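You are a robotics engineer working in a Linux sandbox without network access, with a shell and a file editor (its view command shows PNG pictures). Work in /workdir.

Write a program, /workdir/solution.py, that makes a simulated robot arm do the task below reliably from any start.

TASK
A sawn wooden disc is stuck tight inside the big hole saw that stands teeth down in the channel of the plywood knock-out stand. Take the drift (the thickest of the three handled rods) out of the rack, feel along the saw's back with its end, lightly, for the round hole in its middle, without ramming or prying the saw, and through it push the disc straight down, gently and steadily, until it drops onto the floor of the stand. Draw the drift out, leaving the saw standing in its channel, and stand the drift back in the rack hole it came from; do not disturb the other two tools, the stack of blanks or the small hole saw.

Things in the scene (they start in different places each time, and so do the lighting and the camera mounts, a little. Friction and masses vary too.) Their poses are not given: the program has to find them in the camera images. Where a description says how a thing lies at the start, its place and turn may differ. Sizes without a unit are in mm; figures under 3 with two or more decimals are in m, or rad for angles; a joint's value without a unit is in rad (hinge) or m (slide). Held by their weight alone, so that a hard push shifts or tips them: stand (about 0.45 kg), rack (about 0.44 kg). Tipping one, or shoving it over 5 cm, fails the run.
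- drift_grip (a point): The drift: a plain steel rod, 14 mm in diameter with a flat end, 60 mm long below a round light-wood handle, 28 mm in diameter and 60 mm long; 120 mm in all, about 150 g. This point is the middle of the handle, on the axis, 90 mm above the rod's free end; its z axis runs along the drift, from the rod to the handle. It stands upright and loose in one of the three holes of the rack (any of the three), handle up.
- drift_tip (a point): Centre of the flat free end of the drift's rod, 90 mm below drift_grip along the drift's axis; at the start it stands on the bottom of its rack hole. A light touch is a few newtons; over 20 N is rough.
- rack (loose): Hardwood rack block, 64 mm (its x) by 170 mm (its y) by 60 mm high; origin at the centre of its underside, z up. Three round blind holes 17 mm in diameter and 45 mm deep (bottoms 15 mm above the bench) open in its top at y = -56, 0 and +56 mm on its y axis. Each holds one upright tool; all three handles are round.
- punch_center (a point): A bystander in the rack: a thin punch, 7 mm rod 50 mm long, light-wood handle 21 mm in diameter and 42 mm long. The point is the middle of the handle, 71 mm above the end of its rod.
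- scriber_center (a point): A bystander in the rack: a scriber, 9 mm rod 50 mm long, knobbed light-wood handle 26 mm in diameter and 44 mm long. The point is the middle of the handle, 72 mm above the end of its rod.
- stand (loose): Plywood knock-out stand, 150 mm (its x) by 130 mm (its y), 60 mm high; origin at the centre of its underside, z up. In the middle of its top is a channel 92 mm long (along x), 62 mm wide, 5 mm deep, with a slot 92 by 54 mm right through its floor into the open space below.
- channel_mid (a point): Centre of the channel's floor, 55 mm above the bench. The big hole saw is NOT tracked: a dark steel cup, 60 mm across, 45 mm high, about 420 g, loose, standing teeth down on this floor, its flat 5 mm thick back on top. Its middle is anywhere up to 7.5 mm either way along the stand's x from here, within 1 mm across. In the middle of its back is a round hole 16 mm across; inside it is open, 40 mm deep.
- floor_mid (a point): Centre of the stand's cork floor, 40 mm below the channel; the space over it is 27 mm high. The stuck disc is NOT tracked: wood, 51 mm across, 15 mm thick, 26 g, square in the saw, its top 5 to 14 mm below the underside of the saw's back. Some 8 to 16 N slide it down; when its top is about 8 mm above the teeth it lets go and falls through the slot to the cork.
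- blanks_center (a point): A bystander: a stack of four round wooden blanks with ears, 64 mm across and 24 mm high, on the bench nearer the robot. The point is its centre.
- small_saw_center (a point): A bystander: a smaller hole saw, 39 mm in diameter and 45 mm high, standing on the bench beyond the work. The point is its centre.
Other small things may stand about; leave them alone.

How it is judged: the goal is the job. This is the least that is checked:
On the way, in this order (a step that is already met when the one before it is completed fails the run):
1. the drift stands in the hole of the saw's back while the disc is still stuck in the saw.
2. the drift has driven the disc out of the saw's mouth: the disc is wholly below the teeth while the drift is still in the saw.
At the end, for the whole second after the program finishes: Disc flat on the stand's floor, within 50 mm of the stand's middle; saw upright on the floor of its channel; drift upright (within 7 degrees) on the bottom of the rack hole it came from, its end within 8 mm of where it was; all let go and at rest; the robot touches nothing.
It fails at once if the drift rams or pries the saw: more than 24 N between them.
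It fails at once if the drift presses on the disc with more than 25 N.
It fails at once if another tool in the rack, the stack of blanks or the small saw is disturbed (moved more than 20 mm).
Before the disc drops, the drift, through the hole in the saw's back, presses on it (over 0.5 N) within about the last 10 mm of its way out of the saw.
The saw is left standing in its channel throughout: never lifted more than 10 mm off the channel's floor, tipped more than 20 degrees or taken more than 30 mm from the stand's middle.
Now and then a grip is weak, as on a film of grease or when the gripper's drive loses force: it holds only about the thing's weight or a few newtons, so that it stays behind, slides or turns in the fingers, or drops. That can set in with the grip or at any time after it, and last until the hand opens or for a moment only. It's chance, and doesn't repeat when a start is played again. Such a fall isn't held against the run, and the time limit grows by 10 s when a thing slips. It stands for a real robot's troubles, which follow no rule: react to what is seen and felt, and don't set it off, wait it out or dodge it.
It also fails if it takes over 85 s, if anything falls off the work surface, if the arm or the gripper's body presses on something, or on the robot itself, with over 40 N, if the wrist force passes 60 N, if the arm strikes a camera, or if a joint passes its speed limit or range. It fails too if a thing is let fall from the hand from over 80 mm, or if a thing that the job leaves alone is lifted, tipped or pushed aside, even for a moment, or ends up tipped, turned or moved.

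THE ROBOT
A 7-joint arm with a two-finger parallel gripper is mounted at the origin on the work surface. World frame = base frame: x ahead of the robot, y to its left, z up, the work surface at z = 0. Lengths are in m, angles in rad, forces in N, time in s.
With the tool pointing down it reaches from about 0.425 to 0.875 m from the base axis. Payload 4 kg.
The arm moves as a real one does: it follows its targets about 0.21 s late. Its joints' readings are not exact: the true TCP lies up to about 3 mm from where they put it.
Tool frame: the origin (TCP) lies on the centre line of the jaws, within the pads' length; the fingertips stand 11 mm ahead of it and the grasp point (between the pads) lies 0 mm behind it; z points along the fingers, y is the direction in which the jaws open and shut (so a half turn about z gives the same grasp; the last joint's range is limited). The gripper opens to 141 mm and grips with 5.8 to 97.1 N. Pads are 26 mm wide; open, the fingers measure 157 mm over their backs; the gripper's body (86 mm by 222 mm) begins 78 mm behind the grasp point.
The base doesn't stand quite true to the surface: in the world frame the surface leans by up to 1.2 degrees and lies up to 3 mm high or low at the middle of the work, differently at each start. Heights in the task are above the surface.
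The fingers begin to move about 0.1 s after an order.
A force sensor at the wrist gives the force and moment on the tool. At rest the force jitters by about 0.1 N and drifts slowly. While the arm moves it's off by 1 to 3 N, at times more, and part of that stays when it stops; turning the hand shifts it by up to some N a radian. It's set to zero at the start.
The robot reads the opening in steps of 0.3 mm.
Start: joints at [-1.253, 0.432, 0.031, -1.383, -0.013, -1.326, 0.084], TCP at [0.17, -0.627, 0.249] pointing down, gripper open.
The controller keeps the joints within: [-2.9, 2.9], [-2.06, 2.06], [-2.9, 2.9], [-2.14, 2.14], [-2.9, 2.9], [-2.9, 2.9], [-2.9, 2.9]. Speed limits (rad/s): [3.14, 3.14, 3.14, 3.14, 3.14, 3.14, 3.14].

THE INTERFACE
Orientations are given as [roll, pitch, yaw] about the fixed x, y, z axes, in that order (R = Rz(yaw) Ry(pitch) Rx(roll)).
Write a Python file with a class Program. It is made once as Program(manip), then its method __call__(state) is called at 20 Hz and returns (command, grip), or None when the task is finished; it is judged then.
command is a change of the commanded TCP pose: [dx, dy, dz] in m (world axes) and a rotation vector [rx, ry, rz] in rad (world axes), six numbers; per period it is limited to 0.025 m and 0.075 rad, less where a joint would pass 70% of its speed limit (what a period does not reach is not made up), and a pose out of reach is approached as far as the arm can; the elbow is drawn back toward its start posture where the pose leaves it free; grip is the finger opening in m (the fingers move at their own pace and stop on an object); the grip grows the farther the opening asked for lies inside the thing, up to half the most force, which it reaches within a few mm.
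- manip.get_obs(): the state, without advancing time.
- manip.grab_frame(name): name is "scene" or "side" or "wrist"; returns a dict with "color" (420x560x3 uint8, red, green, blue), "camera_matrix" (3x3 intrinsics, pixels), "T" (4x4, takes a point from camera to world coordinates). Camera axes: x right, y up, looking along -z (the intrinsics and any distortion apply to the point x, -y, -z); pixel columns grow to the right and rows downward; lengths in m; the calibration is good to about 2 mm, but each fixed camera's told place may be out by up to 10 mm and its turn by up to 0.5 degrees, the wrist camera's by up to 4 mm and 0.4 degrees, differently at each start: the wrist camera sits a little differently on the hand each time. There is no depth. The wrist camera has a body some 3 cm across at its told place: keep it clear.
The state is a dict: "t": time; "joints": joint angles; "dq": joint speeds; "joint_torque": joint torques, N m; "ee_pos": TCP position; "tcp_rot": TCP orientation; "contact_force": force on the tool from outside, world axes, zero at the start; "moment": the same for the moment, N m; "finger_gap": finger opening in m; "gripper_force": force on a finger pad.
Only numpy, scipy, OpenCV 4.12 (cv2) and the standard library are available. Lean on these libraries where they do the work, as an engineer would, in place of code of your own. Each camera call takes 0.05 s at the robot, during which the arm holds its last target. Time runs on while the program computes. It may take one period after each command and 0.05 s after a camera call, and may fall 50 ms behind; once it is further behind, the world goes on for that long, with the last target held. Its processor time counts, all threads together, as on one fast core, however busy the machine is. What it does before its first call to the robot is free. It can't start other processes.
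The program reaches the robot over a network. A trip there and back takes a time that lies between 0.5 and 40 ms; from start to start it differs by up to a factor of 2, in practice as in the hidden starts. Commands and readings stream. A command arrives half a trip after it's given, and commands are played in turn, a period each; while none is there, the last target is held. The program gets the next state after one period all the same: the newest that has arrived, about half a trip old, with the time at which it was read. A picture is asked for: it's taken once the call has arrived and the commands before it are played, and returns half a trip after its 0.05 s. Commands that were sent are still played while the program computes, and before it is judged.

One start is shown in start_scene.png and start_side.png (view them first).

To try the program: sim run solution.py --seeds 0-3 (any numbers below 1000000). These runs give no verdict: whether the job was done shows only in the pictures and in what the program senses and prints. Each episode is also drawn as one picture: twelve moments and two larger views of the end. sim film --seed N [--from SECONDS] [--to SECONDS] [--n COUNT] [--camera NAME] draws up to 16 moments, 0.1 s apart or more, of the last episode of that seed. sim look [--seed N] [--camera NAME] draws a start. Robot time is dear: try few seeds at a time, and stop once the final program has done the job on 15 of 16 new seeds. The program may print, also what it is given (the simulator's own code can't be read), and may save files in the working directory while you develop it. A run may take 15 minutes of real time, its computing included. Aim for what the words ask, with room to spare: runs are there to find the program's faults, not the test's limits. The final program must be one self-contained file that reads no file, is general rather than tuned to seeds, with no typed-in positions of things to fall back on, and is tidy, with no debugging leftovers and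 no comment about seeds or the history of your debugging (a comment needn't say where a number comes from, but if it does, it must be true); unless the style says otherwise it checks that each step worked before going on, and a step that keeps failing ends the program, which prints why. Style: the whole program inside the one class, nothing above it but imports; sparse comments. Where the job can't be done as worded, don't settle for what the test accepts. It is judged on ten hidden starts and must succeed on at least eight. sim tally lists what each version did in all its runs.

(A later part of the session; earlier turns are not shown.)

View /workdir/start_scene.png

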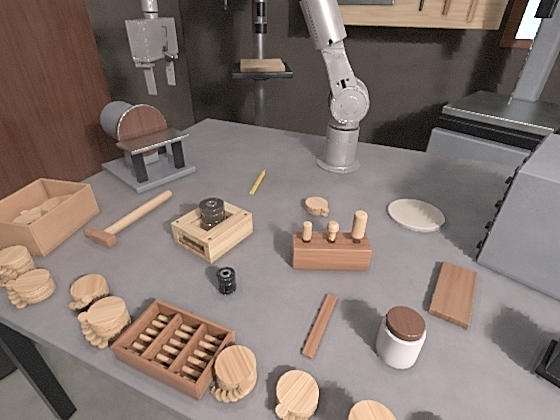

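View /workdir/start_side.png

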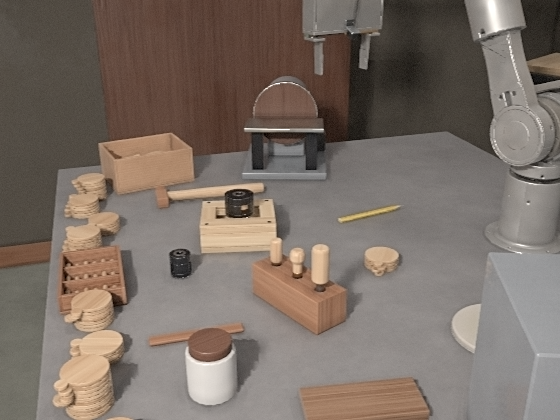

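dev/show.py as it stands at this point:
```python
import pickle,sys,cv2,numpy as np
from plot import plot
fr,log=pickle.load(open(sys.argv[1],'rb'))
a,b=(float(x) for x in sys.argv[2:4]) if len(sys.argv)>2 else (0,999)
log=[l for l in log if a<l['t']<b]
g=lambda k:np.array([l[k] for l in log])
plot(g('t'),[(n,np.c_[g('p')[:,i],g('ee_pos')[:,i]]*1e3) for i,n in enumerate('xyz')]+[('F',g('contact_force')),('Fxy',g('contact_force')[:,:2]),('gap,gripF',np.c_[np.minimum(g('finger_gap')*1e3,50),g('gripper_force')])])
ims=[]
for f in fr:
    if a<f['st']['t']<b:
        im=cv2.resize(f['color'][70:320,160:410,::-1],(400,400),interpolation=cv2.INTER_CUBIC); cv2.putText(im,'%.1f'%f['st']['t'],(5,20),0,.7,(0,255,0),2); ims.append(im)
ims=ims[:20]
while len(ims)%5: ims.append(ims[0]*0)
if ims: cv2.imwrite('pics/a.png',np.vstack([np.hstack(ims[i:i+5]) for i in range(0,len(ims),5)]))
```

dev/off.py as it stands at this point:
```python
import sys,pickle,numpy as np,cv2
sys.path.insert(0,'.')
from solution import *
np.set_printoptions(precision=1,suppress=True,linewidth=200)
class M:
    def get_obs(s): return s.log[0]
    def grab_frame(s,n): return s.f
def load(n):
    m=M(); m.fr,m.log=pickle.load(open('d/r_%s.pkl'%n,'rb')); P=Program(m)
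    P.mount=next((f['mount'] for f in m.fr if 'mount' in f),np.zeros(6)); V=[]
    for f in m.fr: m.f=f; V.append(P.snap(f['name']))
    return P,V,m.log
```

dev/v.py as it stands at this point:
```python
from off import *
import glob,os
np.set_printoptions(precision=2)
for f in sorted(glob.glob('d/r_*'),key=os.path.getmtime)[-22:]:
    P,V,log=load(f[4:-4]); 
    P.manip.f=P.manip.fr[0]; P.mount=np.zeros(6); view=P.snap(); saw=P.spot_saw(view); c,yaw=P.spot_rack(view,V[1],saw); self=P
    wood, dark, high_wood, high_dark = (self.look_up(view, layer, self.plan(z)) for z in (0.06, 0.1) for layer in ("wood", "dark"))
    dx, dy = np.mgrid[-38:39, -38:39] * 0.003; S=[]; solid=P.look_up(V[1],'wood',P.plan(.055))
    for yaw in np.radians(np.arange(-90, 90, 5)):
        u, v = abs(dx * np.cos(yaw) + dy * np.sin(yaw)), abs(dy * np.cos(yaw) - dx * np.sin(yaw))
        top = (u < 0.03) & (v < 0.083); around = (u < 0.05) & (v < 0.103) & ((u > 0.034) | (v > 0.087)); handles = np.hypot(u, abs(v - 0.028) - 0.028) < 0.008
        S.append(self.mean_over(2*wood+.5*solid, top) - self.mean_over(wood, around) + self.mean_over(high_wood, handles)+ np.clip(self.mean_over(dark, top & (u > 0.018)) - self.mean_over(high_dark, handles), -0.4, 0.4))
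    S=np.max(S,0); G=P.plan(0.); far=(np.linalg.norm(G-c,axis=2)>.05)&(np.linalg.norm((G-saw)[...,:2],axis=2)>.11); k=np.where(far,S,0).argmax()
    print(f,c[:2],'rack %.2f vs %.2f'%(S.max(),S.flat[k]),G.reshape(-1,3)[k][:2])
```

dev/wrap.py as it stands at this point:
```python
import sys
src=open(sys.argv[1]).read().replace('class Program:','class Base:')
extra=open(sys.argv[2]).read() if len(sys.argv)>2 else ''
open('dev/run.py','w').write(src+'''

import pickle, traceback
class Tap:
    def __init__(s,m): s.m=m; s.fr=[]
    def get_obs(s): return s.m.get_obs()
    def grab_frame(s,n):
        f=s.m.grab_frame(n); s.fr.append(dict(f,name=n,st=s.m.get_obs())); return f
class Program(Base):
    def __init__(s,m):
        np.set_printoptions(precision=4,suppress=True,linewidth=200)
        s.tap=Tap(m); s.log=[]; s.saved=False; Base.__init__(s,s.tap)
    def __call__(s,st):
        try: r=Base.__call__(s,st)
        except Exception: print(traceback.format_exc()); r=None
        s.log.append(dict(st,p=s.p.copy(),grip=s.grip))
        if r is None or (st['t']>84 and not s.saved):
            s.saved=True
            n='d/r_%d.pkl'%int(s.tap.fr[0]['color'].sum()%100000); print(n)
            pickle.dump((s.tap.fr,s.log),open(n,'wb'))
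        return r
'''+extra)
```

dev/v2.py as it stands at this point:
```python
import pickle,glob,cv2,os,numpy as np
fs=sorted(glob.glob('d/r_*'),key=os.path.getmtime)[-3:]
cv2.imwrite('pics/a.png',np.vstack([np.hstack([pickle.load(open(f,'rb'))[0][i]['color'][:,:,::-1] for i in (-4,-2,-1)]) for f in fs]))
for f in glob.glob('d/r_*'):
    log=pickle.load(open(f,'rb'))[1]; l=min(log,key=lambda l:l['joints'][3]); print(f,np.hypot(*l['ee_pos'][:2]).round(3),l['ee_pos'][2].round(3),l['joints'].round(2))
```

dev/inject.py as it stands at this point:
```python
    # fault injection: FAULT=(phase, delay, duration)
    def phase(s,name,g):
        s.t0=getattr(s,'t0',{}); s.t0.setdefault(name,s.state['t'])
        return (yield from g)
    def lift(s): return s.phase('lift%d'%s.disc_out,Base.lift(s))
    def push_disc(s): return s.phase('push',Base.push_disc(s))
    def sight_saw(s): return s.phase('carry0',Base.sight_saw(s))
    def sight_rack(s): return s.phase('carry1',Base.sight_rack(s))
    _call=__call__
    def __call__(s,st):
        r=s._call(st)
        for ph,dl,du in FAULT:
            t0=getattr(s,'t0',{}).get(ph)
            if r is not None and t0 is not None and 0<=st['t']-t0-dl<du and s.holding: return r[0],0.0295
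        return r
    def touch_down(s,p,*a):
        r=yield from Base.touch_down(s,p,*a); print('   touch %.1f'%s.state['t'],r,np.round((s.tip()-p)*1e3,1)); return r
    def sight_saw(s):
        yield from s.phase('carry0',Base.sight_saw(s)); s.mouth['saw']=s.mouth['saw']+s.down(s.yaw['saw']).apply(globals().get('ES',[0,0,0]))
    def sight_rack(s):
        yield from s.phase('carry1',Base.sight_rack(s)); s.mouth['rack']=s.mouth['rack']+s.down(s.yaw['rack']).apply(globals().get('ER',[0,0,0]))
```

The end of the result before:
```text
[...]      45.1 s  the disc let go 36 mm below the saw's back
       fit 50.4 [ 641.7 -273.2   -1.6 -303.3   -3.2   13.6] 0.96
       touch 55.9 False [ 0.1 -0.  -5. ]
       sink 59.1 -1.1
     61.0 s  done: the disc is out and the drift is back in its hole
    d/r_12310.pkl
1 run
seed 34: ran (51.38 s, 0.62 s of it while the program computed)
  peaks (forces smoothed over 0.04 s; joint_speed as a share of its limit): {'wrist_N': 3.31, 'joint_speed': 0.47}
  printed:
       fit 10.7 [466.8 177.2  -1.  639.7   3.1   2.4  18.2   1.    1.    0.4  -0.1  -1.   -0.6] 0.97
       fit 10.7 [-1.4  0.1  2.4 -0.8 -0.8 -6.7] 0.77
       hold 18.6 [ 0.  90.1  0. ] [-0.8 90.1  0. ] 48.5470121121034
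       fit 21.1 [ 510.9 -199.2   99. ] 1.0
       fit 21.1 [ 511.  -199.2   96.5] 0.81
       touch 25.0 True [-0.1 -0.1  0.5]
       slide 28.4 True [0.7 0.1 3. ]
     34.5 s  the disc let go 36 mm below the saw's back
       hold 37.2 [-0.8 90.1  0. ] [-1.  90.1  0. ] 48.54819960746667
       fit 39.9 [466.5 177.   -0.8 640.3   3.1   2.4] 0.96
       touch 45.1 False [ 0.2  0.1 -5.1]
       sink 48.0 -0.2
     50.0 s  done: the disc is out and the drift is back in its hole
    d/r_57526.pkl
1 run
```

```bash
cd /workdir; python3 dev/show.py d/r_57526.pkl 23.5 38; cat > dev/v.py <<'E'
from off import *
for n in ('57526','52674','12310','87336','88549'):
    P,V,log=load(n); o=[]
    c=None
    for v in V:
        if v['name']=='wrist' and 'hold' in v and v['st']['ee_pos'][2]>.215:
            P.rack[2]=0
            if c is None:
                P.manip.f=P.manip.fr[0]; c=P.spot_saw(P.snap())
            if np.linalg.norm((v['st']['ee_pos']-c)[:2])<.08:
                x,q=P.fit([v],lambda c:(None,[(c+P.circle(.0129),'grey',10)]),c,[.02,.02,.0001],(7,4))
                x,q=P.fit([v],lambda c:(None,[(c+P.circle(.0129),'grey',10),(c+P.circle(.03),'rgb',15)]),x,[.02,.02,.005 if not o else .0001],(2,2)); c=x; o.append((round(v['st']['t']),x*1e3,round(q,2)))
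    print(n,o)
E
python3 dev/v.py; sim film --seed 34 --from 32 --to 35 --n 4 --camera scene
```

View /workdir/pics/p.png

```text
57526 [(21, array([ 511. , -199.2,   96.4]), np.float64(0.76)), (37, array([ 511. , -198.8,   96.4]), np.float64(0.68))]
52674 [(21, array([587.9, 228.4, 104.9]), np.float64(0.82)), (38, array([587.8, 228.7, 104.9]), np.float64(0.47))]
12310 [(22, array([500. , 115.5,  97.6]), np.float64(0.84)), (30, array([499.9, 115.9,  97.5]), np.float64(0.65)), (31, array([500. , 115.4,  97.6]), np.float64(0.9)), (48, array([499.8, 116. ,  97.6]), np.float64(0.63))]
87336 [(20, array([497.6, 150.2, 101.3]), np.float64(0.87)), (36, array([497.4, 150.9, 101.3]), np.float64(0.69))]
88549 [(29, array([ 522.8, -204.7,  100.6]), np.float64(0.85)), (46, array([ 522.5, -204.6,  100.6]), np.float64(0.71))]
picture: /workdir/pics/part_1_34.png
```

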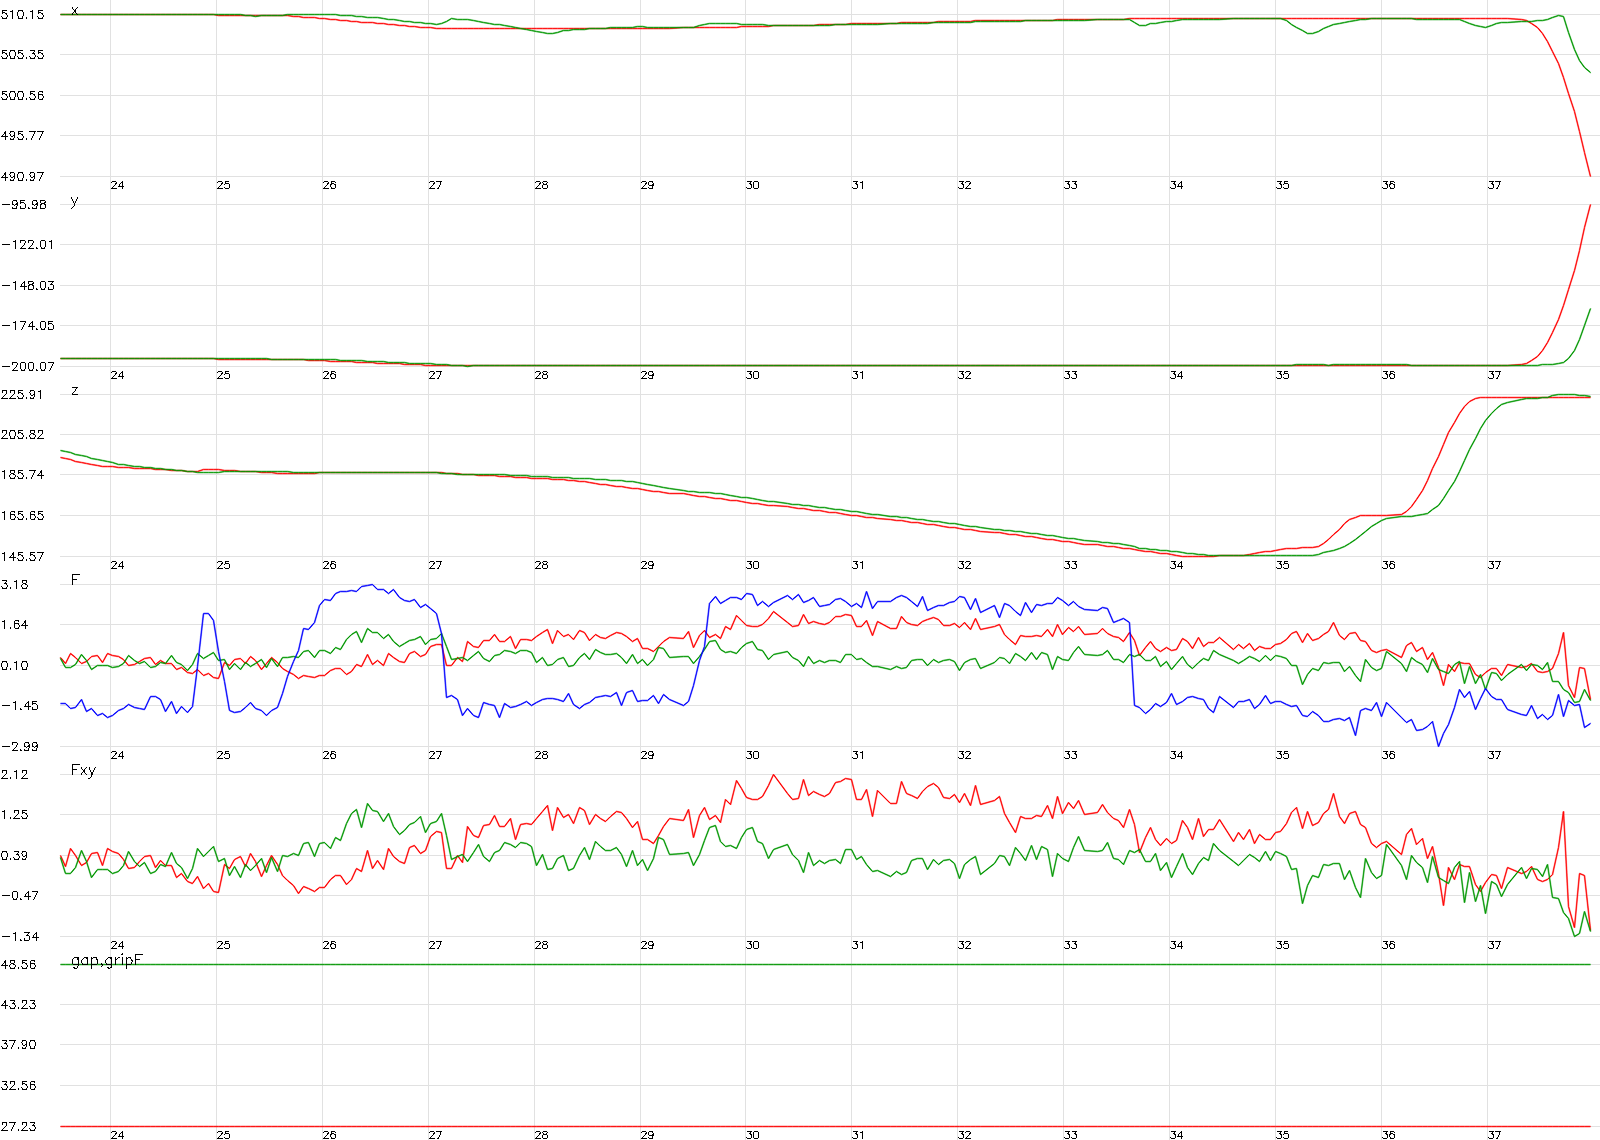

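```bash
cd /workdir; sed -i "s/apply(globals().get('ES',\[0,0,0\]))/apply(globals().get('ES',[0,0,0]))*(s.misses['saw']==0)/" dev/inject.py; source dev/inj.sh; inj "[]; ES=[0,.005,0]" 35; cat > dev/v.py <<'E'
from off import *
import glob,os
ims=[]
for f in sorted(glob.glob('d/r_*'),key=os.path.getmtime)[-14:]:
    P,V,log=load(f[4:-4]); S=[v for v in V if v['name']=='scene']
    if len(S)<2: continue
    c=P.spot_saw(V[0])*[1,1,.4]; u=tuple(map(float,P.project(S[0],c)))
    ims.append(np.vstack([cv2.resize((255*(cv2.getRectSubPix(s['color'],(90,90),u)[...,::-1]/255.)**.6).astype(np.uint8),(320,320),interpolation=cv2.INTER_CUBIC) for s in (S[0],S[-1])]))
ims=ims[-10:]; ims+=[ims[0]*0]*(10-len(ims))
cv2.imwrite('pics/a.png',np.vstack([np.hstack(ims[:5]),np.hstack(ims[5:])]))
E
python3 dev/v.py
```

View /workdir/pics/a.png

```text
seed 35: ran (70.96 s, 0.78 s of it while the program computed)
  peaks (forces smoothed over 0.04 s; joint_speed as a share of its limit): {'wrist_N': 4.22, 'joint_speed': 0.48}
  printed:
       fit 11.0 [ 426.1 -216.1   -3.8   68.3    5.2    0.9   19.2    0.1    1.2    0.6   -0.5   -1.1   -0.9] 0.97
       fit 11.0 [ 4.5 -3.7  5.6 -1.6 -4.1 -0.4] 0.84
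       hold 18.9 [ 0. 90.  0.] [-0.6 90.   0. ] 48.54680675590885
       fit 21.4 [589.1  93.   96.2] 1.0
       fit 21.4 [589.4  92.9  97.6] 0.9
       touch 25.5 True [ 0.1 -0.   0.7]
       slide 28.6 False [3.6 0.2 0.1]
     28.6 s  no hole felt in the saw
       slide 31.7 False [-4.3 -0.2  0. ]
     32.5 s  the grip on the drift is not sound
       touch 36.4 True [ 0.  -0.1 -0.2]
       fit 41.2 [589.2  92.8  98.3] 1.0
       fit 41.2 [589.3  92.8  98.3] 0.92
       hold 41.2 [ 0.6 90.   0. ] [ 0.4 90.   0. ] 48.54788317345083
       touch 45.5 True [ 0.3 -0.2  0.2]
       slide 48.1 True [-0.5  0.7  3. ]
     54.4 s  the disc let go 36 mm below the saw's back
       fit 59.2 [ 426.1 -216.    -3.3   67.6    5.2    0.9] 0.97
       touch 64.6 False [-0.   0.  -5.1]
       sink 67.5 -0.4
     69.5 s  done: the disc is out and the drift is back in its hole
    d/r_80291.pkl
1 run
```

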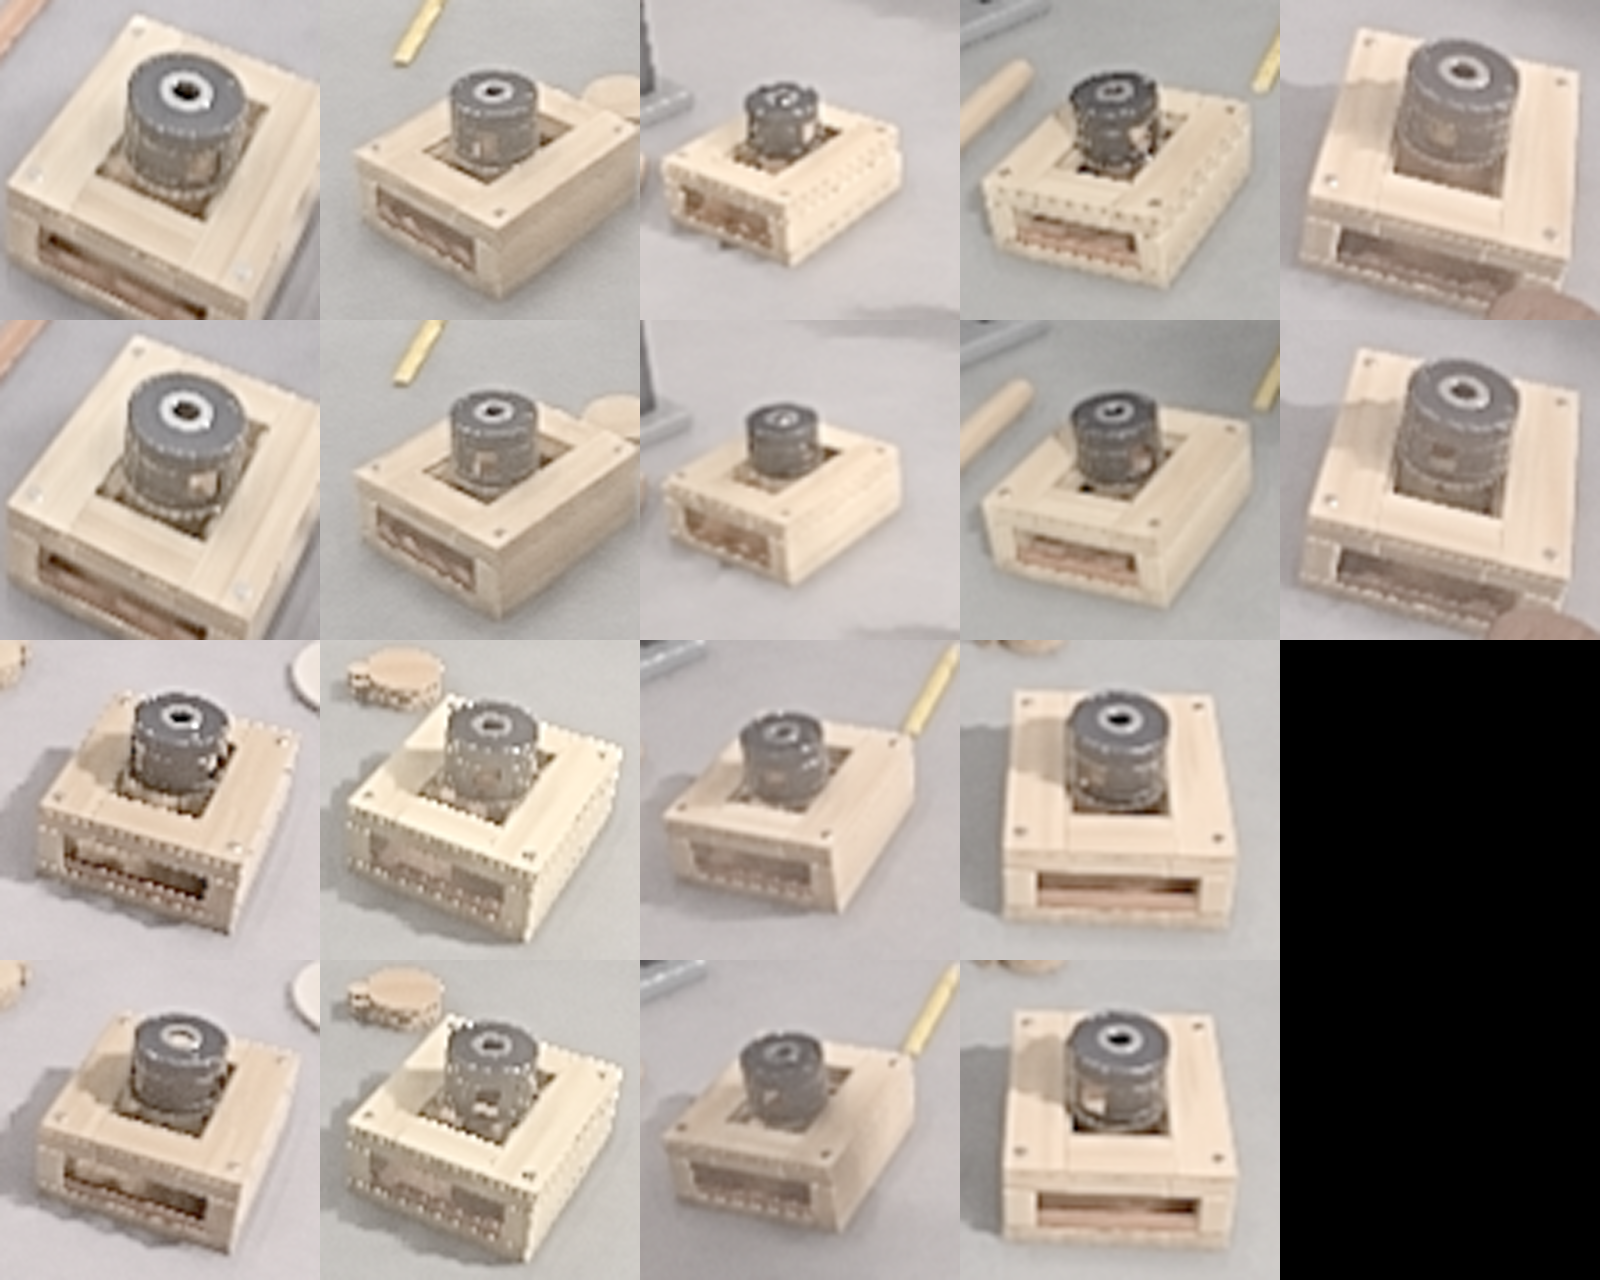

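```bash
cd /workdir; sed -n '328,$p' solution.py; awk 'length>125' solution.py; wc -l solution.py
cat > dev/x.py <<'E'
    def job(s):
        yield from s.survey()
        def peek():
            m=s.mouth['saw']; y=s.bearing(m)
            for d in (0.04,):
                yield from s.move(s.p*s.FLAT+[0,0,.22]); yield from s.move(m*s.FLAT+s.down(y).apply([d,.02,-.15]),s.down(y)); yield from s.wait(.5); s.snap()
                yield from s.move(s.p*s.FLAT+[0,0,.22])
        yield from peek()
        yield from s.take_standing(s.home(), s.yaw["rack"])
        yield from s.enter("saw"); yield from s.push_disc(); yield from s.enter("rack"); yield from s.stand_in_rack()
        yield from peek()
E
python3 dev/wrap.py solution.py dev/x.py; sim run dev/run.py --seeds 6-7 | grep -v drawn
cat > dev/v.py <<'E'
from off import *
import glob,os
rows=[]
for f in sorted(glob.glob('d/r_*'),key=os.path.getmtime)[-2:]:
    fr=pickle.load(open(f,'rb'))[0]
    rows.append(np.hstack([cv2.resize((255*(v['color'][150:300,205:355,::-1]/255.)**.55).astype(np.uint8),(600,600),interpolation=cv2.INTER_CUBIC) for v in (fr[5],fr[-1])]))
cv2.imwrite('pics/a.png',np.vstack(rows))
E
python3 dev/v.py
```

View /workdir/pics/a.png

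```text
        if self.pressed_to < 0.027:
            raise self.Failed("the disc was not felt on its way out of the saw")
        self.disc_out = True
        self.report(f"the disc let go {1000 * self.pressed_to:.0f} mm below the saw's back")

    def sink(self, bottom):
        """Lower the drift in a hole until it is borne, which is expected with its end at height `bottom`."""
        while self.tip()[2] > bottom - 0.012:
            gap = self.tip_target()[2] - bottom
            if self.force()[2] > (1.2 if gap < 0.004 else 2.2):
                yield self.step(0.0015 * self.UP)
                return
            yield self.step(self.give() - (0.02 if gap > 0.005 else 0.005) * self.DT * self.UP)

    def stand_in_rack(self):
        yield from self.sink(self.home()[2])
        if self.tip()[2] > self.mouth["rack"][2] - 0.012:
            yield from self.back_off()
            raise self.Slipped
        yield from self.release(self.OPEN)
        yield from self.move(self.p * self.FLAT + (self.home()[2] + 0.19) * self.UP, speed=0.15)
        yield from self.wait(0.4)
        if self.tallness(self.snap("scene"), self.home()) < 0.4:
            raise self.Dropped

    def release(self, opening):
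        self.holding, self.grip = False, opening
        yield from self.wait(0.5)

    # Recovery

    def regrip(self):
        """Put the drift's weight on whatever is nearest, open the fingers and take hold afresh."""
        place = self.inside()
        if place == "rack":
            yield from self.sink(self.home()[2])
            tip = self.home()
        elif place == "saw":
            mouth = self.mouth["saw"]
            yield from self.sink(mouth[2] - (0.06 if self.disc_out else max(self.pressed_to, 0.01)))
            tip = mouth * self.FLAT + self.tip()[2] * self.UP
        else:
            place = self.nearest()
            tip = self.mouth[place] + self.down(self.yaw[place]).apply([0, 0.019, 0])
            if not (yield from self.touch_down(tip, self.yaw[place], 0.02)):
                raise self.Failed("the drift's end meets nothing to stand on")
            tip = self.tip() * self.FLAT + tip[2] * self.UP
        yield from self.release(self.AJAR)
        yield from self.close_on(tip, self.yaw[place])

    def retrieve(self):
        self.grip = self.OPEN
        place = self.nearest()
        yaw, tip = self.yaw[place], None
        over_hole = np.linalg.norm((self.tip() - self.mouth[place])[:2]) < 0.015
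        yield from self.move(self.p * self.FLAT + 0.26 * self.UP)
        if over_hole:
            tip = self.spot_standing((yield from self.look_twice(self.mouth[place], yaw)), self.mouth[place])
        if tip is None:
            tip, yaw = yield from self.search_bench()
        if np.linalg.norm(tip - self.home()) > 0.008:
            yield from self.take_standing(tip, yaw)
        elif not self.disc_out:
            yield from self.take_standing(self.home(), self.yaw["rack"])

    def search_bench(self):
        """Find the drift and, if it has fallen over, stand it up. Returns its tip and a yaw to take it at."""
        overview = yield from self.look_over_bench()
        self.grip = self.OPEN
        spot = self.spot_newcomer(overview)
        if spot is None:
            if self.tallness(self.snap("scene"), self.home()) < 0.4:
                raise self.Failed("the drift is nowhere to be seen")
            return self.home(), self.yaw["rack"]
        yaw = self.bearing(spot)
        views = yield from self.look_twice(spot, yaw)
        tip = self.spot_standing(views, spot)
        if tip is None:
            spot, yaw = yield from self.stand_up(*self.spot_lying(views, spot), self.relief(overview))
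            tip = self.spot_standing((yield from self.look_twice(spot, yaw)), spot)
        if tip is None:
            raise self.Failed("the drift does not stay standing")
        return tip, yaw

    def look_twice(self, spot, yaw):
        views = []
        for side in (-0.04, 0.04):
            yield from self.look_from(spot * self.FLAT + self.down(yaw).apply([0, side, -0.26]), yaw)
            views.append(self.snap())
        return views

    def stand_up(self, middle, heading, pitch, relief):
        """Take a lying drift with the hand aslant, swing it upright and stand it on the bench."""
        sign = 1 if np.cos(heading - self.bearing(middle)) > 0 else -1
        yaw = heading + (sign < 0) * np.pi
        for lean in np.radians([40, 32, 25, 18, 12]):
            point = middle * self.FLAT + (self.rack[2] + 0.011 * np.cos(lean) + 0.013 * np.sin(lean)) * self.UP
            if self.has_room(point, self.down(yaw, -sign * lean), relief):
                break
        else:
            raise self.Failed("the drift lies where the hand cannot get at it")
        tilt = sign * (np.pi / 2 - pitch - lean)
        spot, end_yaw = self.standing_room(point, self.down(yaw, -sign * lean), tilt, relief)

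        self.grip, self.hold = self.AJAR, np.array([0.0, 0.0, -sign * lean])
        yield from self.touch_down(point, yaw, 0.008)
        yield from self.move(self.p + 0.002 * self.UP)
        yield from self.squeeze()
        if not self.gripping():
            raise self.Dropped
        self.holding, self.hold = True, np.array([0.0, self.GRIP_HEIGHT, tilt])
        yield from self.move(self.p + 0.2 * self.UP, speed=0.2)
        yield from self.move_tip(spot + 0.13 * self.UP, end_yaw)
        if not (yield from self.touch_down(spot, end_yaw, 0.015)):
            raise self.Failed("the drift's end meets nothing to stand on")
        yield from self.release(self.OPEN)
        yield from self.move(self.p + 0.13 * self.UP, speed=0.2)
        return spot, end_yaw

    def standing_room(self, point, R, tilt, relief):
        """A clear place near point, and a yaw across the arm, at which the tilted hand can stand the drift."""
        plan = self.plan(self.rack[2])[::7, ::7]
        spots = plan[cv2.dilate(relief, np.ones((21, 21)))[::7, ::7] < self.rack[2]]
        options = [(spot, self.bearing(spot) + turn) for spot in spots if 0.5 < np.linalg.norm(spot) < 0.74
                   for turn in (-2.0, -1.57, -1.1, 1.1, 1.57, 2.0)]
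        turns = (Rotation.from_euler("yxz", [[tilt, np.pi, yaw] for _, yaw in options]) * R.inv()).magnitude()
        for i in np.argsort([np.linalg.norm(spot - point) for spot, _ in options] + 0.15 * turns):
            spot, yaw = options[i]
            if self.has_room(spot + self.GRIP_HEIGHT * self.UP, self.down(yaw, tilt), relief):
                return spot, yaw
        raise self.Failed("there is no room to stand the drift up")

    def has_room(self, p, R, relief):
        """Whether the arm can reach this pose with fingers, body, camera and wrist clear of the relief."""
        wrist, shoulder = p + R.apply([0, 0, -0.351]), 0.243 * self.UP
        if not 0.475 < np.linalg.norm(wrist - shoulder) < 0.92:
            return False
        hand = p + R.apply(np.vstack([
            self.combine([-0.013, 0.013], [-0.03, -0.021, 0.021, 0.03], [0.011, -0.015, -0.04]),
            self.combine(np.linspace(-0.043, 0.043, 5), np.linspace(-0.111, 0.111, 12), [-0.076, -0.11, -0.15]),
            self.combine([0.06, 0.105], [-0.04, 0.0], [-0.165, -0.2]),
            self.combine([-0.06, 0.06], [-0.06, 0.06], [-0.27, -0.35, -0.41])]))
        cells = np.round((hand[:, :2] - self.PLAN[:, 0]) / 0.003).astype(int)
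        i, j = np.clip(cells, 0, np.array(relief.shape) - 1).T
        return (hand[:, 2] > relief[i, j]).all()

    # Where things are

    def pose(self):
        return np.array(self.state["ee_pos"]), Rotation.from_euler("xyz", self.state["tcp_rot"])

    def force(self):
        return self.state["contact_force"] - self.zero

    def tip_offset(self):
        return self.in_hand(np.zeros((1, 3)), self.hold[None])[0, 0]

    def tip(self):
        p, R = self.pose()
        return p + R.apply(self.tip_offset())

    def tip_target(self):
        return self.p + self.R.apply(self.tip_offset())

    def home(self):
        return self.on_rack(self.hole - self.RACK_DEPTH * self.UP, self.rack)

    def nearest(self):
        return min(self.mouth, key=lambda place: np.linalg.norm((self.tip() - self.mouth[place])[:2]))

    def inside(self):
        place = self.nearest()
        offset = self.tip() - self.mouth[place]
        return place if np.linalg.norm(offset[:2]) < 0.008 and offset[2] < -0.001 else None

    @staticmethod
    def on_rack(points, rack):
        return rack[:3] + Rotation.from_euler("zxy", rack[3:6]).apply(points)

    @staticmethod
    def bearing(point):
        return np.arctan2(point[1], point[0])

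    @staticmethod
    def down(yaw, tilt=0.0):
        return Rotation.from_euler("yxz", [tilt, np.pi, yaw])

    # Motion

    def step(self, shift=(0.0, 0.0, 0.0)):
        self.p = self.p + shift
        return np.r_[shift, 0, 0, 0], self.grip

    def wait(self, seconds):
        for _ in range(round(seconds / self.DT)):
            yield self.step()

    def move(self, p, R=None, speed=0.25):
        shift = p - self.p
        turn = np.zeros(3) if R is None else (R * self.R.inv()).as_rotvec()
        seconds = max(0.4 + np.linalg.norm(shift) / speed, 1.45 * np.linalg.norm(turn))
        u = np.linspace(0, 1, round(seconds / self.DT) + 1)
        for share in np.diff(u ** 3 * (10 - 15 * u + 6 * u * u)):
            self.p, self.R = self.p + share * shift, Rotation.from_rotvec(share * turn) * self.R
            yield share * np.r_[shift, turn], self.grip

    def move_tip(self, point, yaw, speed=0.25):
        R = self.down(yaw, self.hold[2])
        yield from self.move(point - R.apply(self.tip_offset()), R, speed)

    def look_over_bench(self):
        self.grip = self.SHUT
        yield from self.move(self.SURVEY, self.down(0), 0.28)
        yield from self.wait(0.4)
        return self.snap()

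    def look_from(self, point, yaw):
        """Bring the wrist camera, not the TCP, about over point."""
        p = point + self.down(yaw).apply([-0.06, 0.015, 0])
        p[:2] *= max(1.0, 0.405 / np.linalg.norm(p[:2]))
        yield from self.move(p, self.down(yaw))
        yield from self.wait(0.6)

    def anchor(self, errors):
        """Call each period of a slow descent: once the arm has stopped swaying, align the target with it."""
        errors.append((self.tip() - self.tip_target())[:2])
        if len(errors) < 24 or (np.ptp(errors[-12:], axis=0).max() > 0.0005 and len(errors) < 80):
            return False
        self.p[:2] += np.mean(errors[-12:], axis=0)
        return True

    def towards(self, point):
        shift = (point - self.tip_target()) * self.FLAT
        return shift * min(1.0, self.CREEP * self.DT / (np.linalg.norm(shift) + 1e-9))

    def give(self):
        """A small step that eases any side load."""
        side = self.force() * self.FLAT
        return 2e-5 * side * max(0.0, 1 - 0.7 / (np.linalg.norm(side) + 1e-9))

    # Watching the drift in the jaws

    def check_grip(self, view):
        """Raise Slipped if the drift has moved in the jaws or the fingers have lost force; else refine the hold."""
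        rims = [self.SHOULDER, *self.CROWN]
        rod_seen = not self.inside()
        if rod_seen:
            rims.append(self.ROD_END)
        holds = self.combine([self.hold[0]], self.hold[1] + np.arange(-0.026, 0.0361, 0.001),
                             np.radians(np.arange(-10, 10.1, 1.0) if rod_seen else [0.0]))
        known = sum(self.grain(v, self.hold[None])[0] for v in (self.grasp_view, self.last_view))
        score = self.rim_contrast(view, holds, rims) + 0.9 * self.grain(view, holds) @ known - 3 * abs(holds[:, 2])
        far = (abs(holds[:, 1] - self.hold[1]) > 0.0035) | (abs(holds[:, 2]) > 0.04)
        moved = score[far].max() > score[~far].max() + 0.1
        if moved:
            self.hold = holds[score.argmax()]
        if moved or not self.gripping():
            raise self.Slipped
        self.last_view = view
        if rod_seen:
            holds = self.combine(self.offsets, [self.hold[1]], [0.0])
            self.votes += self.rim_contrast(view, holds, [self.SHOULDER, self.ROD_END])
            self.hold = holds[self.votes.argmax()]

    @staticmethod
    def in_hand(points, holds):
        """Points of the drift in the tool frame, for each hold."""
        x, height, tilt = holds.T[..., None]
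        along = points[:, 2] - height
        return np.stack([x + points[:, 0] * np.cos(tilt) + along * np.sin(tilt), points[:, 1] + 0 * along,
                         points[:, 0] * np.sin(tilt) - along * np.cos(tilt)], axis=-1)

    def rim_contrast(self, view, holds, rims):
        view, total = dict(view, T=self.eye), 0.0
        for radius, height, bearing, arc, weight in rims:
            a = np.radians(bearing + np.linspace(-arc, arc, 13)) + self.bearing(self.eye[:3, 3])
            inner, outer = (self.look_up(view, "log", self.in_hand(np.c_[r * np.cos(a), r * np.sin(a), height + 0 * a], holds))
                            for r in (radius - 0.0006, radius + 0.0006))
            total = total + weight * self.contrast(inner, outer)
        return total

    def grain(self, view, holds):
        face = np.vstack([self.circle(r, 0.12, int(4000 * r)) for r in np.arange(0.002, 0.0141, 0.0015)])
        pattern = self.look_up(dict(view, T=self.eye), "grain", self.in_hand(face, holds))
        pattern -= pattern.mean(axis=1, keepdims=True)
        return pattern / (np.linalg.norm(pattern, axis=1, keepdims=True) + 1e-6)

    # Finding things in pictures

    def spot_saw(self, view):
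        plan = self.plan(self.rack[2] + 0.1)
        r = np.hypot(*np.mgrid[-20:21, -20:21]) * 0.003
        wood = self.look_up(view, "wood", plan)
        score = self.mean_over(wood, (r > 0.036) & (r < 0.052)) - self.mean_over(wood, (r > 0.011) & (r < 0.027))
        if score.max() < 0.6:
            raise self.Failed("no saw in a stand is in sight")
        return plan.reshape(-1, 3)[score.argmax()]

    def spot_rack(self, view, scene, saw):
        wood, dark, high_wood, high_dark = (self.look_up(view, layer, self.plan(z))
                                            for z in (0.06, 0.1) for layer in ("wood", "dark"))
        solid = self.look_up(scene, "wood", self.plan(0.055))
        apart = np.linalg.norm((self.plan(0.0) - saw)[..., :2], axis=-1) > 0.11
        dx, dy = np.mgrid[-38:39, -38:39] * 0.003
        found = []
        for yaw in np.radians(np.arange(-90, 90, 5)):
            u, v = abs(dx * np.cos(yaw) + dy * np.sin(yaw)), abs(dy * np.cos(yaw) - dx * np.sin(yaw))
            top = (u < 0.03) & (v < 0.083)
            around = (u < 0.05) & (v < 0.103) & ((u > 0.034) | (v > 0.087))
            handles = np.hypot(u, abs(v - 0.028) - 0.028) < 0.008
            lighter = self.mean_over(dark, top & (u > 0.018)) - self.mean_over(high_dark, handles)
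            score = apart * (self.mean_over(2 * wood + 0.5 * solid, top) - self.mean_over(wood, around)
                             + self.mean_over(high_wood, handles) + np.clip(lighter, -0.4, 0.4))
            found.append((score.max(), score.argmax(), yaw))
        score, cell, yaw = max(found)
        if score < 2.9:
            raise self.Failed("no rack is in sight")
        return self.plan(0.0).reshape(-1, 3)[cell], yaw

    def spot_newcomer(self, view):
        """Where there is wood now that the first overview did not show, or None."""
        plan = self.plan(0.05)
        before = cv2.dilate(self.look_up(self.overview, "wood", plan), np.ones((3, 3)))
        score = self.mean_over(np.maximum(self.look_up(view, "wood", plan) - before, 0), np.ones((11, 11)))
        return plan.reshape(-1, 3)[score.argmax()] if score.max() > 0.2 else None

    def spot_standing(self, views, spot):
        """The tip of a drift that stands upright near spot, or None."""
        shifts = self.combine(np.arange(-0.04, 0.041, 0.002), np.arange(-0.04, 0.041, 0.002), [0.0])
        found = []
        for band in np.linspace(-0.003, 0.103, 21).reshape(7, 3):
            tips = np.vstack([spot * self.FLAT + shifts + (self.rack[2] + z) * self.UP for z in band])
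            score = np.min([self.roundness(view, tips) for view in views], axis=0)
            x, quality = self.fit(views, lambda x: (None, [(x[:3] + self.handle() * [x[3], x[3], 1], "rgb", 12)]),
                                  np.r_[tips[score.argmax()], 0.95], [0.003, 0.003, 0.006, 0.04], (3, 2, 2))
            found.append((quality + score.max(), x[:3]))
        merit, tip = max(found, key=lambda pair: pair[0])
        if abs(tip[2] - self.rack[2]) < 0.008:
            tip[2] = self.rack[2]
        return tip if merit > 1.05 else None

    def spot_lying(self, views, spot):
        """The middle of a lying drift's handle, and the heading and pitch from its tip to there."""
        steps = np.arange(-0.03, 0.031, 0.003)
        x, y, heading = self.combine(spot[0] + steps, spot[1] + steps, np.radians(np.arange(0, 360, 8))).T[..., None]

        def seen(layer, along, across):
            u, v = self.combine(along, across).T
            c, s = np.cos(heading), np.sin(heading)
            points = np.stack([x + u * c - v * s, y + u * s + v * c, np.full_like(u * c, self.rack[2] + 0.014)], axis=-1)
            return self.look_up(views[0], layer, points)

        handle, rod = np.linspace(-0.026, 0.026, 4), np.linspace(-0.085, -0.04, 4)
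        score = (seen("wood", handle, [-0.01, 0.01]).mean(axis=1) - seen("wood", handle, [-0.019, 0.019]).mean(axis=1)
                 + self.contrast(seen("log", rod, [-0.004, 0.004]), seen("log", rod, [-0.011, 0.011])))
        i = score.argmax()

        def model(q):
            R = Rotation.from_euler("yz", [np.pi / 2 - q[4], q[3]])
            parts = (self.handle(), np.vstack([self.circle(0.007, z, 12) for z in (0.0, 0.06)]))
            handle, rod = (q[:3] + R.apply(part - self.GRIP_HEIGHT * self.UP) for part in parts)
            return None, [(handle, "chroma", 10), (rod, "rgb", 12)]

        q, quality = self.fit(views, model, [x[i, 0], y[i, 0], self.rack[2] + 0.015, heading[i, 0], 0.06],
                              [0.005, 0.005, 0.005, 0.1, 0.03], (4, 3, 2))
        if quality < 0.35 or q[2] > self.rack[2] + 0.03:
            raise self.Failed("the drift neither stands upright nor lies flat on the bench")
        return q[:3], q[3], q[4]

    def relief(self, overview):
        """Over the plan, a height that clears everything but the drift."""
        plan = self.plan(0.03)
        taken = True
        for view in (self.overview, overview):
            grey = self.look_up(view, "grey", plan)
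            taken = taken & ((self.look_up(view, "wood", plan) > 0.5) | ((grey > 0) & (grey < 0.5 * np.median(grey))))
        height = np.where(taken, 0.066, -0.01).astype(np.float32)
        tall = [(self.mouth["saw"], 0.04)] + [(self.on_rack([0, y, 0], self.rack), 0.022)
                                              for y in self.RACK_HOLES if y != self.hole[1]]
        for centre, radius in tall:
            height[np.linalg.norm((plan - centre)[..., :2], axis=-1) < radius] = 0.115
        return cv2.dilate(height, np.ones((3, 3))) + np.float32(self.rack[2])

    def tallness(self, scene, tip):
        """How much wood the scene camera sees where only the drift's handle reaches."""
        scene = dict(scene, T=self.remount(scene["T"], self.scene_error))
        return self.look_up(scene, "wood", tip + np.vstack([self.circle(0.008, z, 8) for z in (0.108, 0.114)])).mean()

    def breadth(self, view, tip):
        inner, outer = (self.look_up(view, "dark", tip + self.circle(r, 0.118)) for r in (0.0105, 0.015))
        return np.clip(outer - inner, -0.3, 0.3).mean()

    def roundness(self, view, tips):
        inner, outer = (tips[:, None] + self.circle(r, 0.118, 16) for r in (0.0105, 0.0155))
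        return (self.contrast(self.look_up(view, "log", inner), self.look_up(view, "log", outer))
                * self.look_up(view, "wood", inner).mean(axis=1) ** 2)

    def fit(self, views, model, start, spread, reaches):
        """Fit model(x) = (camera error, [(convex body, layer, least edge strength)]) to image edges.

        Returns x and the share of the outlines that lies on an edge."""
        start, spread = np.array(start, float), np.array(spread, float)
        u = np.zeros(len(start))

        def misfit(u):
            error, parts = model(start + u * spread)
            return np.concatenate([
                ((self.project(view, weights @ parts[i][0], error) - found) * normal).sum(axis=1)
                for view, i, weights, normal, found in edges])

        def cost(u):
            r = misfit(u) / max(0.4, reach / 5)
            return np.r_[np.sign(r) * np.sqrt(np.log1p(r * r)), u]

        for reach in reaches:
            error, parts = model(start + u * spread)
            edges, count = [], 0
            for view in views:
                for i, (body, layer, least) in enumerate(parts):
                    weights, normal, found, strength = self.trace(view, error, body, layer, reach)
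                    keep = strength > least
                    edges.append((view, i, weights[keep], normal[keep], found[keep]))
                    count += len(keep)
            u = least_squares(cost, u, method="lm", max_nfev=8 * len(u), xtol=1e-3, ftol=1e-3).x
        return start + u * spread, (abs(misfit(u)) < 0.8).sum() / count

    def trace(self, view, error, body, layer, reach):
        """Edges beside a convex body's outline: vertex weights, normals, pixels found and strengths."""
        uv = self.project(view, body, error)
        a = cv2.convexHull(uv.astype(np.float32), returnPoints=False)[:, 0]
        b = np.roll(a, -1)
        length = np.linalg.norm(uv[b] - uv[a], axis=1) + 1e-9
        ends = np.cumsum(length)
        s = np.linspace(0, ends[-1], int(np.clip(ends[-1] / 2, 24, 140)), endpoint=False)
        k, rows = np.searchsorted(ends, s, side="right"), np.arange(len(s))
        weights = np.zeros((len(s), len(body)))
        weights[rows, a[k]] = (ends[k] - s) / length[k]
        weights[rows, b[k]] = 1 - weights[rows, a[k]]
        at, along = self.project(view, weights @ body, error), (uv[b] - uv[a])[k] / length[k, None]
        normal = np.c_[along[:, 1], -along[:, 0]]

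        steps = np.arange(-reach - 1, reach + 1.01, 0.25)
        line = at[:, None] + steps[:, None] * normal[:, None]
        profile = sum(self.sample(view[layer], line + d * along[:, None]) for d in (-1, 0, 1)) / 3
        drop = profile[:, :-8] - profile[:, 8:]
        if drop.ndim == 3:
            drop = np.linalg.norm(drop, axis=2)
        peak, strength = drop.argmax(axis=1), drop.max(axis=1)
        mass = np.maximum(drop - 0.6 * strength[:, None], 0) * (abs(np.arange(drop.shape[1]) - peak[:, None]) <= 6) + 1e-9
        found = at + normal * (mass @ steps[4:-4] / mass.sum(axis=1))[:, None]
        strength[(peak == 0) | (peak == drop.shape[1] - 1) | (at[:, 1] > view["last_row"]) | (at.min(axis=1) < 3)] = 0
        return weights, normal, found, strength

    # Pictures and shapes

    def snap(self, name="wrist"):
        view = dict(self.manip.grab_frame(name), last_row=280 if name == "wrist" else 416)
        if name == "wrist":
            view["T"] = self.remount(view["T"], self.mount)
        rgb = view["color"].astype(np.float32)
        bench = self.sample(rgb, self.project(view, self.plan(0.0)[::4, ::4])).reshape(-1, 3)
        bench = bench[bench.min(axis=1) > 20]
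        rgb /= np.median(bench / bench.mean(axis=1, keepdims=True), axis=0)
        red, green, blue = cv2.split(rgb)
        grey, log = (red + green + blue) / 3, cv2.log(rgb + 10)
        detail = cv2.GaussianBlur(log[..., 1], (0, 0), 0.7) - cv2.GaussianBlur(log[..., 1], (0, 0), 2)
        return dict(view, rgb=rgb, grey=grey, log=log, dark=-log[..., 2], chroma=red - blue, grain=np.tanh(50 * detail),
                    wood=np.clip((red - blue) / (red + blue + 10) / 0.06 - 1, 0, 1))

    @staticmethod
    def remount(T, error):
        """Camera pose T corrected by a shift and a turn in the camera's own axes."""
        D = np.eye(4)
        D[:3, :3], D[:3, 3] = Rotation.from_rotvec(error[3:]).as_matrix(), error[:3]
        return T @ D

    def project(self, view, points, error=None):
        K, T = view["camera_matrix"], view["T"] if error is None else self.remount(view["T"], error)
        c = (points - T[:3, 3]) @ (T[:3, :3] * [1, -1, -1])
        return c[..., :2] / c[..., 2:] * [K[0, 0], K[1, 1]] + K[:2, 2]

    @staticmethod
    def sample(image, uv):
        values = cv2.remap(image, uv.reshape(-1, uv.shape[-2], 2).astype(np.float32), None, cv2.INTER_LINEAR)
        return values.reshape(uv.shape[:-1] + image.shape[2:])

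    def look_up(self, view, layer, points):
        return self.sample(view[layer], self.project(view, points))

    @staticmethod
    def contrast(a, b):
        step = np.linalg.norm(a - b, axis=-1)
        return (step / (step + 0.25)).mean(axis=-1)

    @staticmethod
    def mean_over(image, mask):
        return cv2.filter2D(image, -1, (mask / mask.sum()).astype(np.float32))

    @staticmethod
    def combine(*axes):
        return np.stack(np.meshgrid(*axes, indexing="ij"), axis=-1).reshape(-1, len(axes))

    def plan(self, z):
        """A 3 mm grid over the bench in front of the robot, at height z."""
        x, y = np.meshgrid(*(np.arange(*span, 0.003) for span in self.PLAN), indexing="ij")
        return np.dstack([x, y, np.full_like(x, z)])

    @staticmethod
    def circle(radius, z=0.0, n=40):
        a = np.arange(n) * 2 * np.pi / n
        return np.c_[radius * np.cos(a), radius * np.sin(a), np.full(n, z)]

    def handle(self):
        return np.vstack([self.circle(r, z, 20) for r, z in ((0.0115, 0.06), (0.0138, 0.0625), (0.0138, 0.1175), (0.0115, 0.12))])
            inner, outer = (self.look_up(view, "log", self.in_hand(np.c_[r * np.cos(a), r * np.sin(a), height + 0 * a], holds))
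        return np.vstack([self.circle(r, z, 20) for r, z in ((0.0115, 0.06), (0.0138, 0.0625), (0.0138, 0.1175), (0.0115, 0.12))])
841 solution.py
seed 6: ran (59.83 s, 0.57 s of it while the program computed)
  peaks (forces smoothed over 0.04 s; joint_speed as a share of its limit): {'wrist_N': 2.96, 'joint_speed': 0.44}
  printed:
     39.9 s  the disc let go 36 mm below the saw's back
    d/r_42624.pkl
seed 7: ran (63.52 s, 0.62 s of it while the program computed)
  peaks (forces smoothed over 0.04 s; joint_speed as a share of its limit): {'wrist_N': 4.91, 'joint_speed': 0.47}
  printed:
     42.2 s  the disc let go 36 mm below the saw's back
    d/r_41860.pkl
2 run
```

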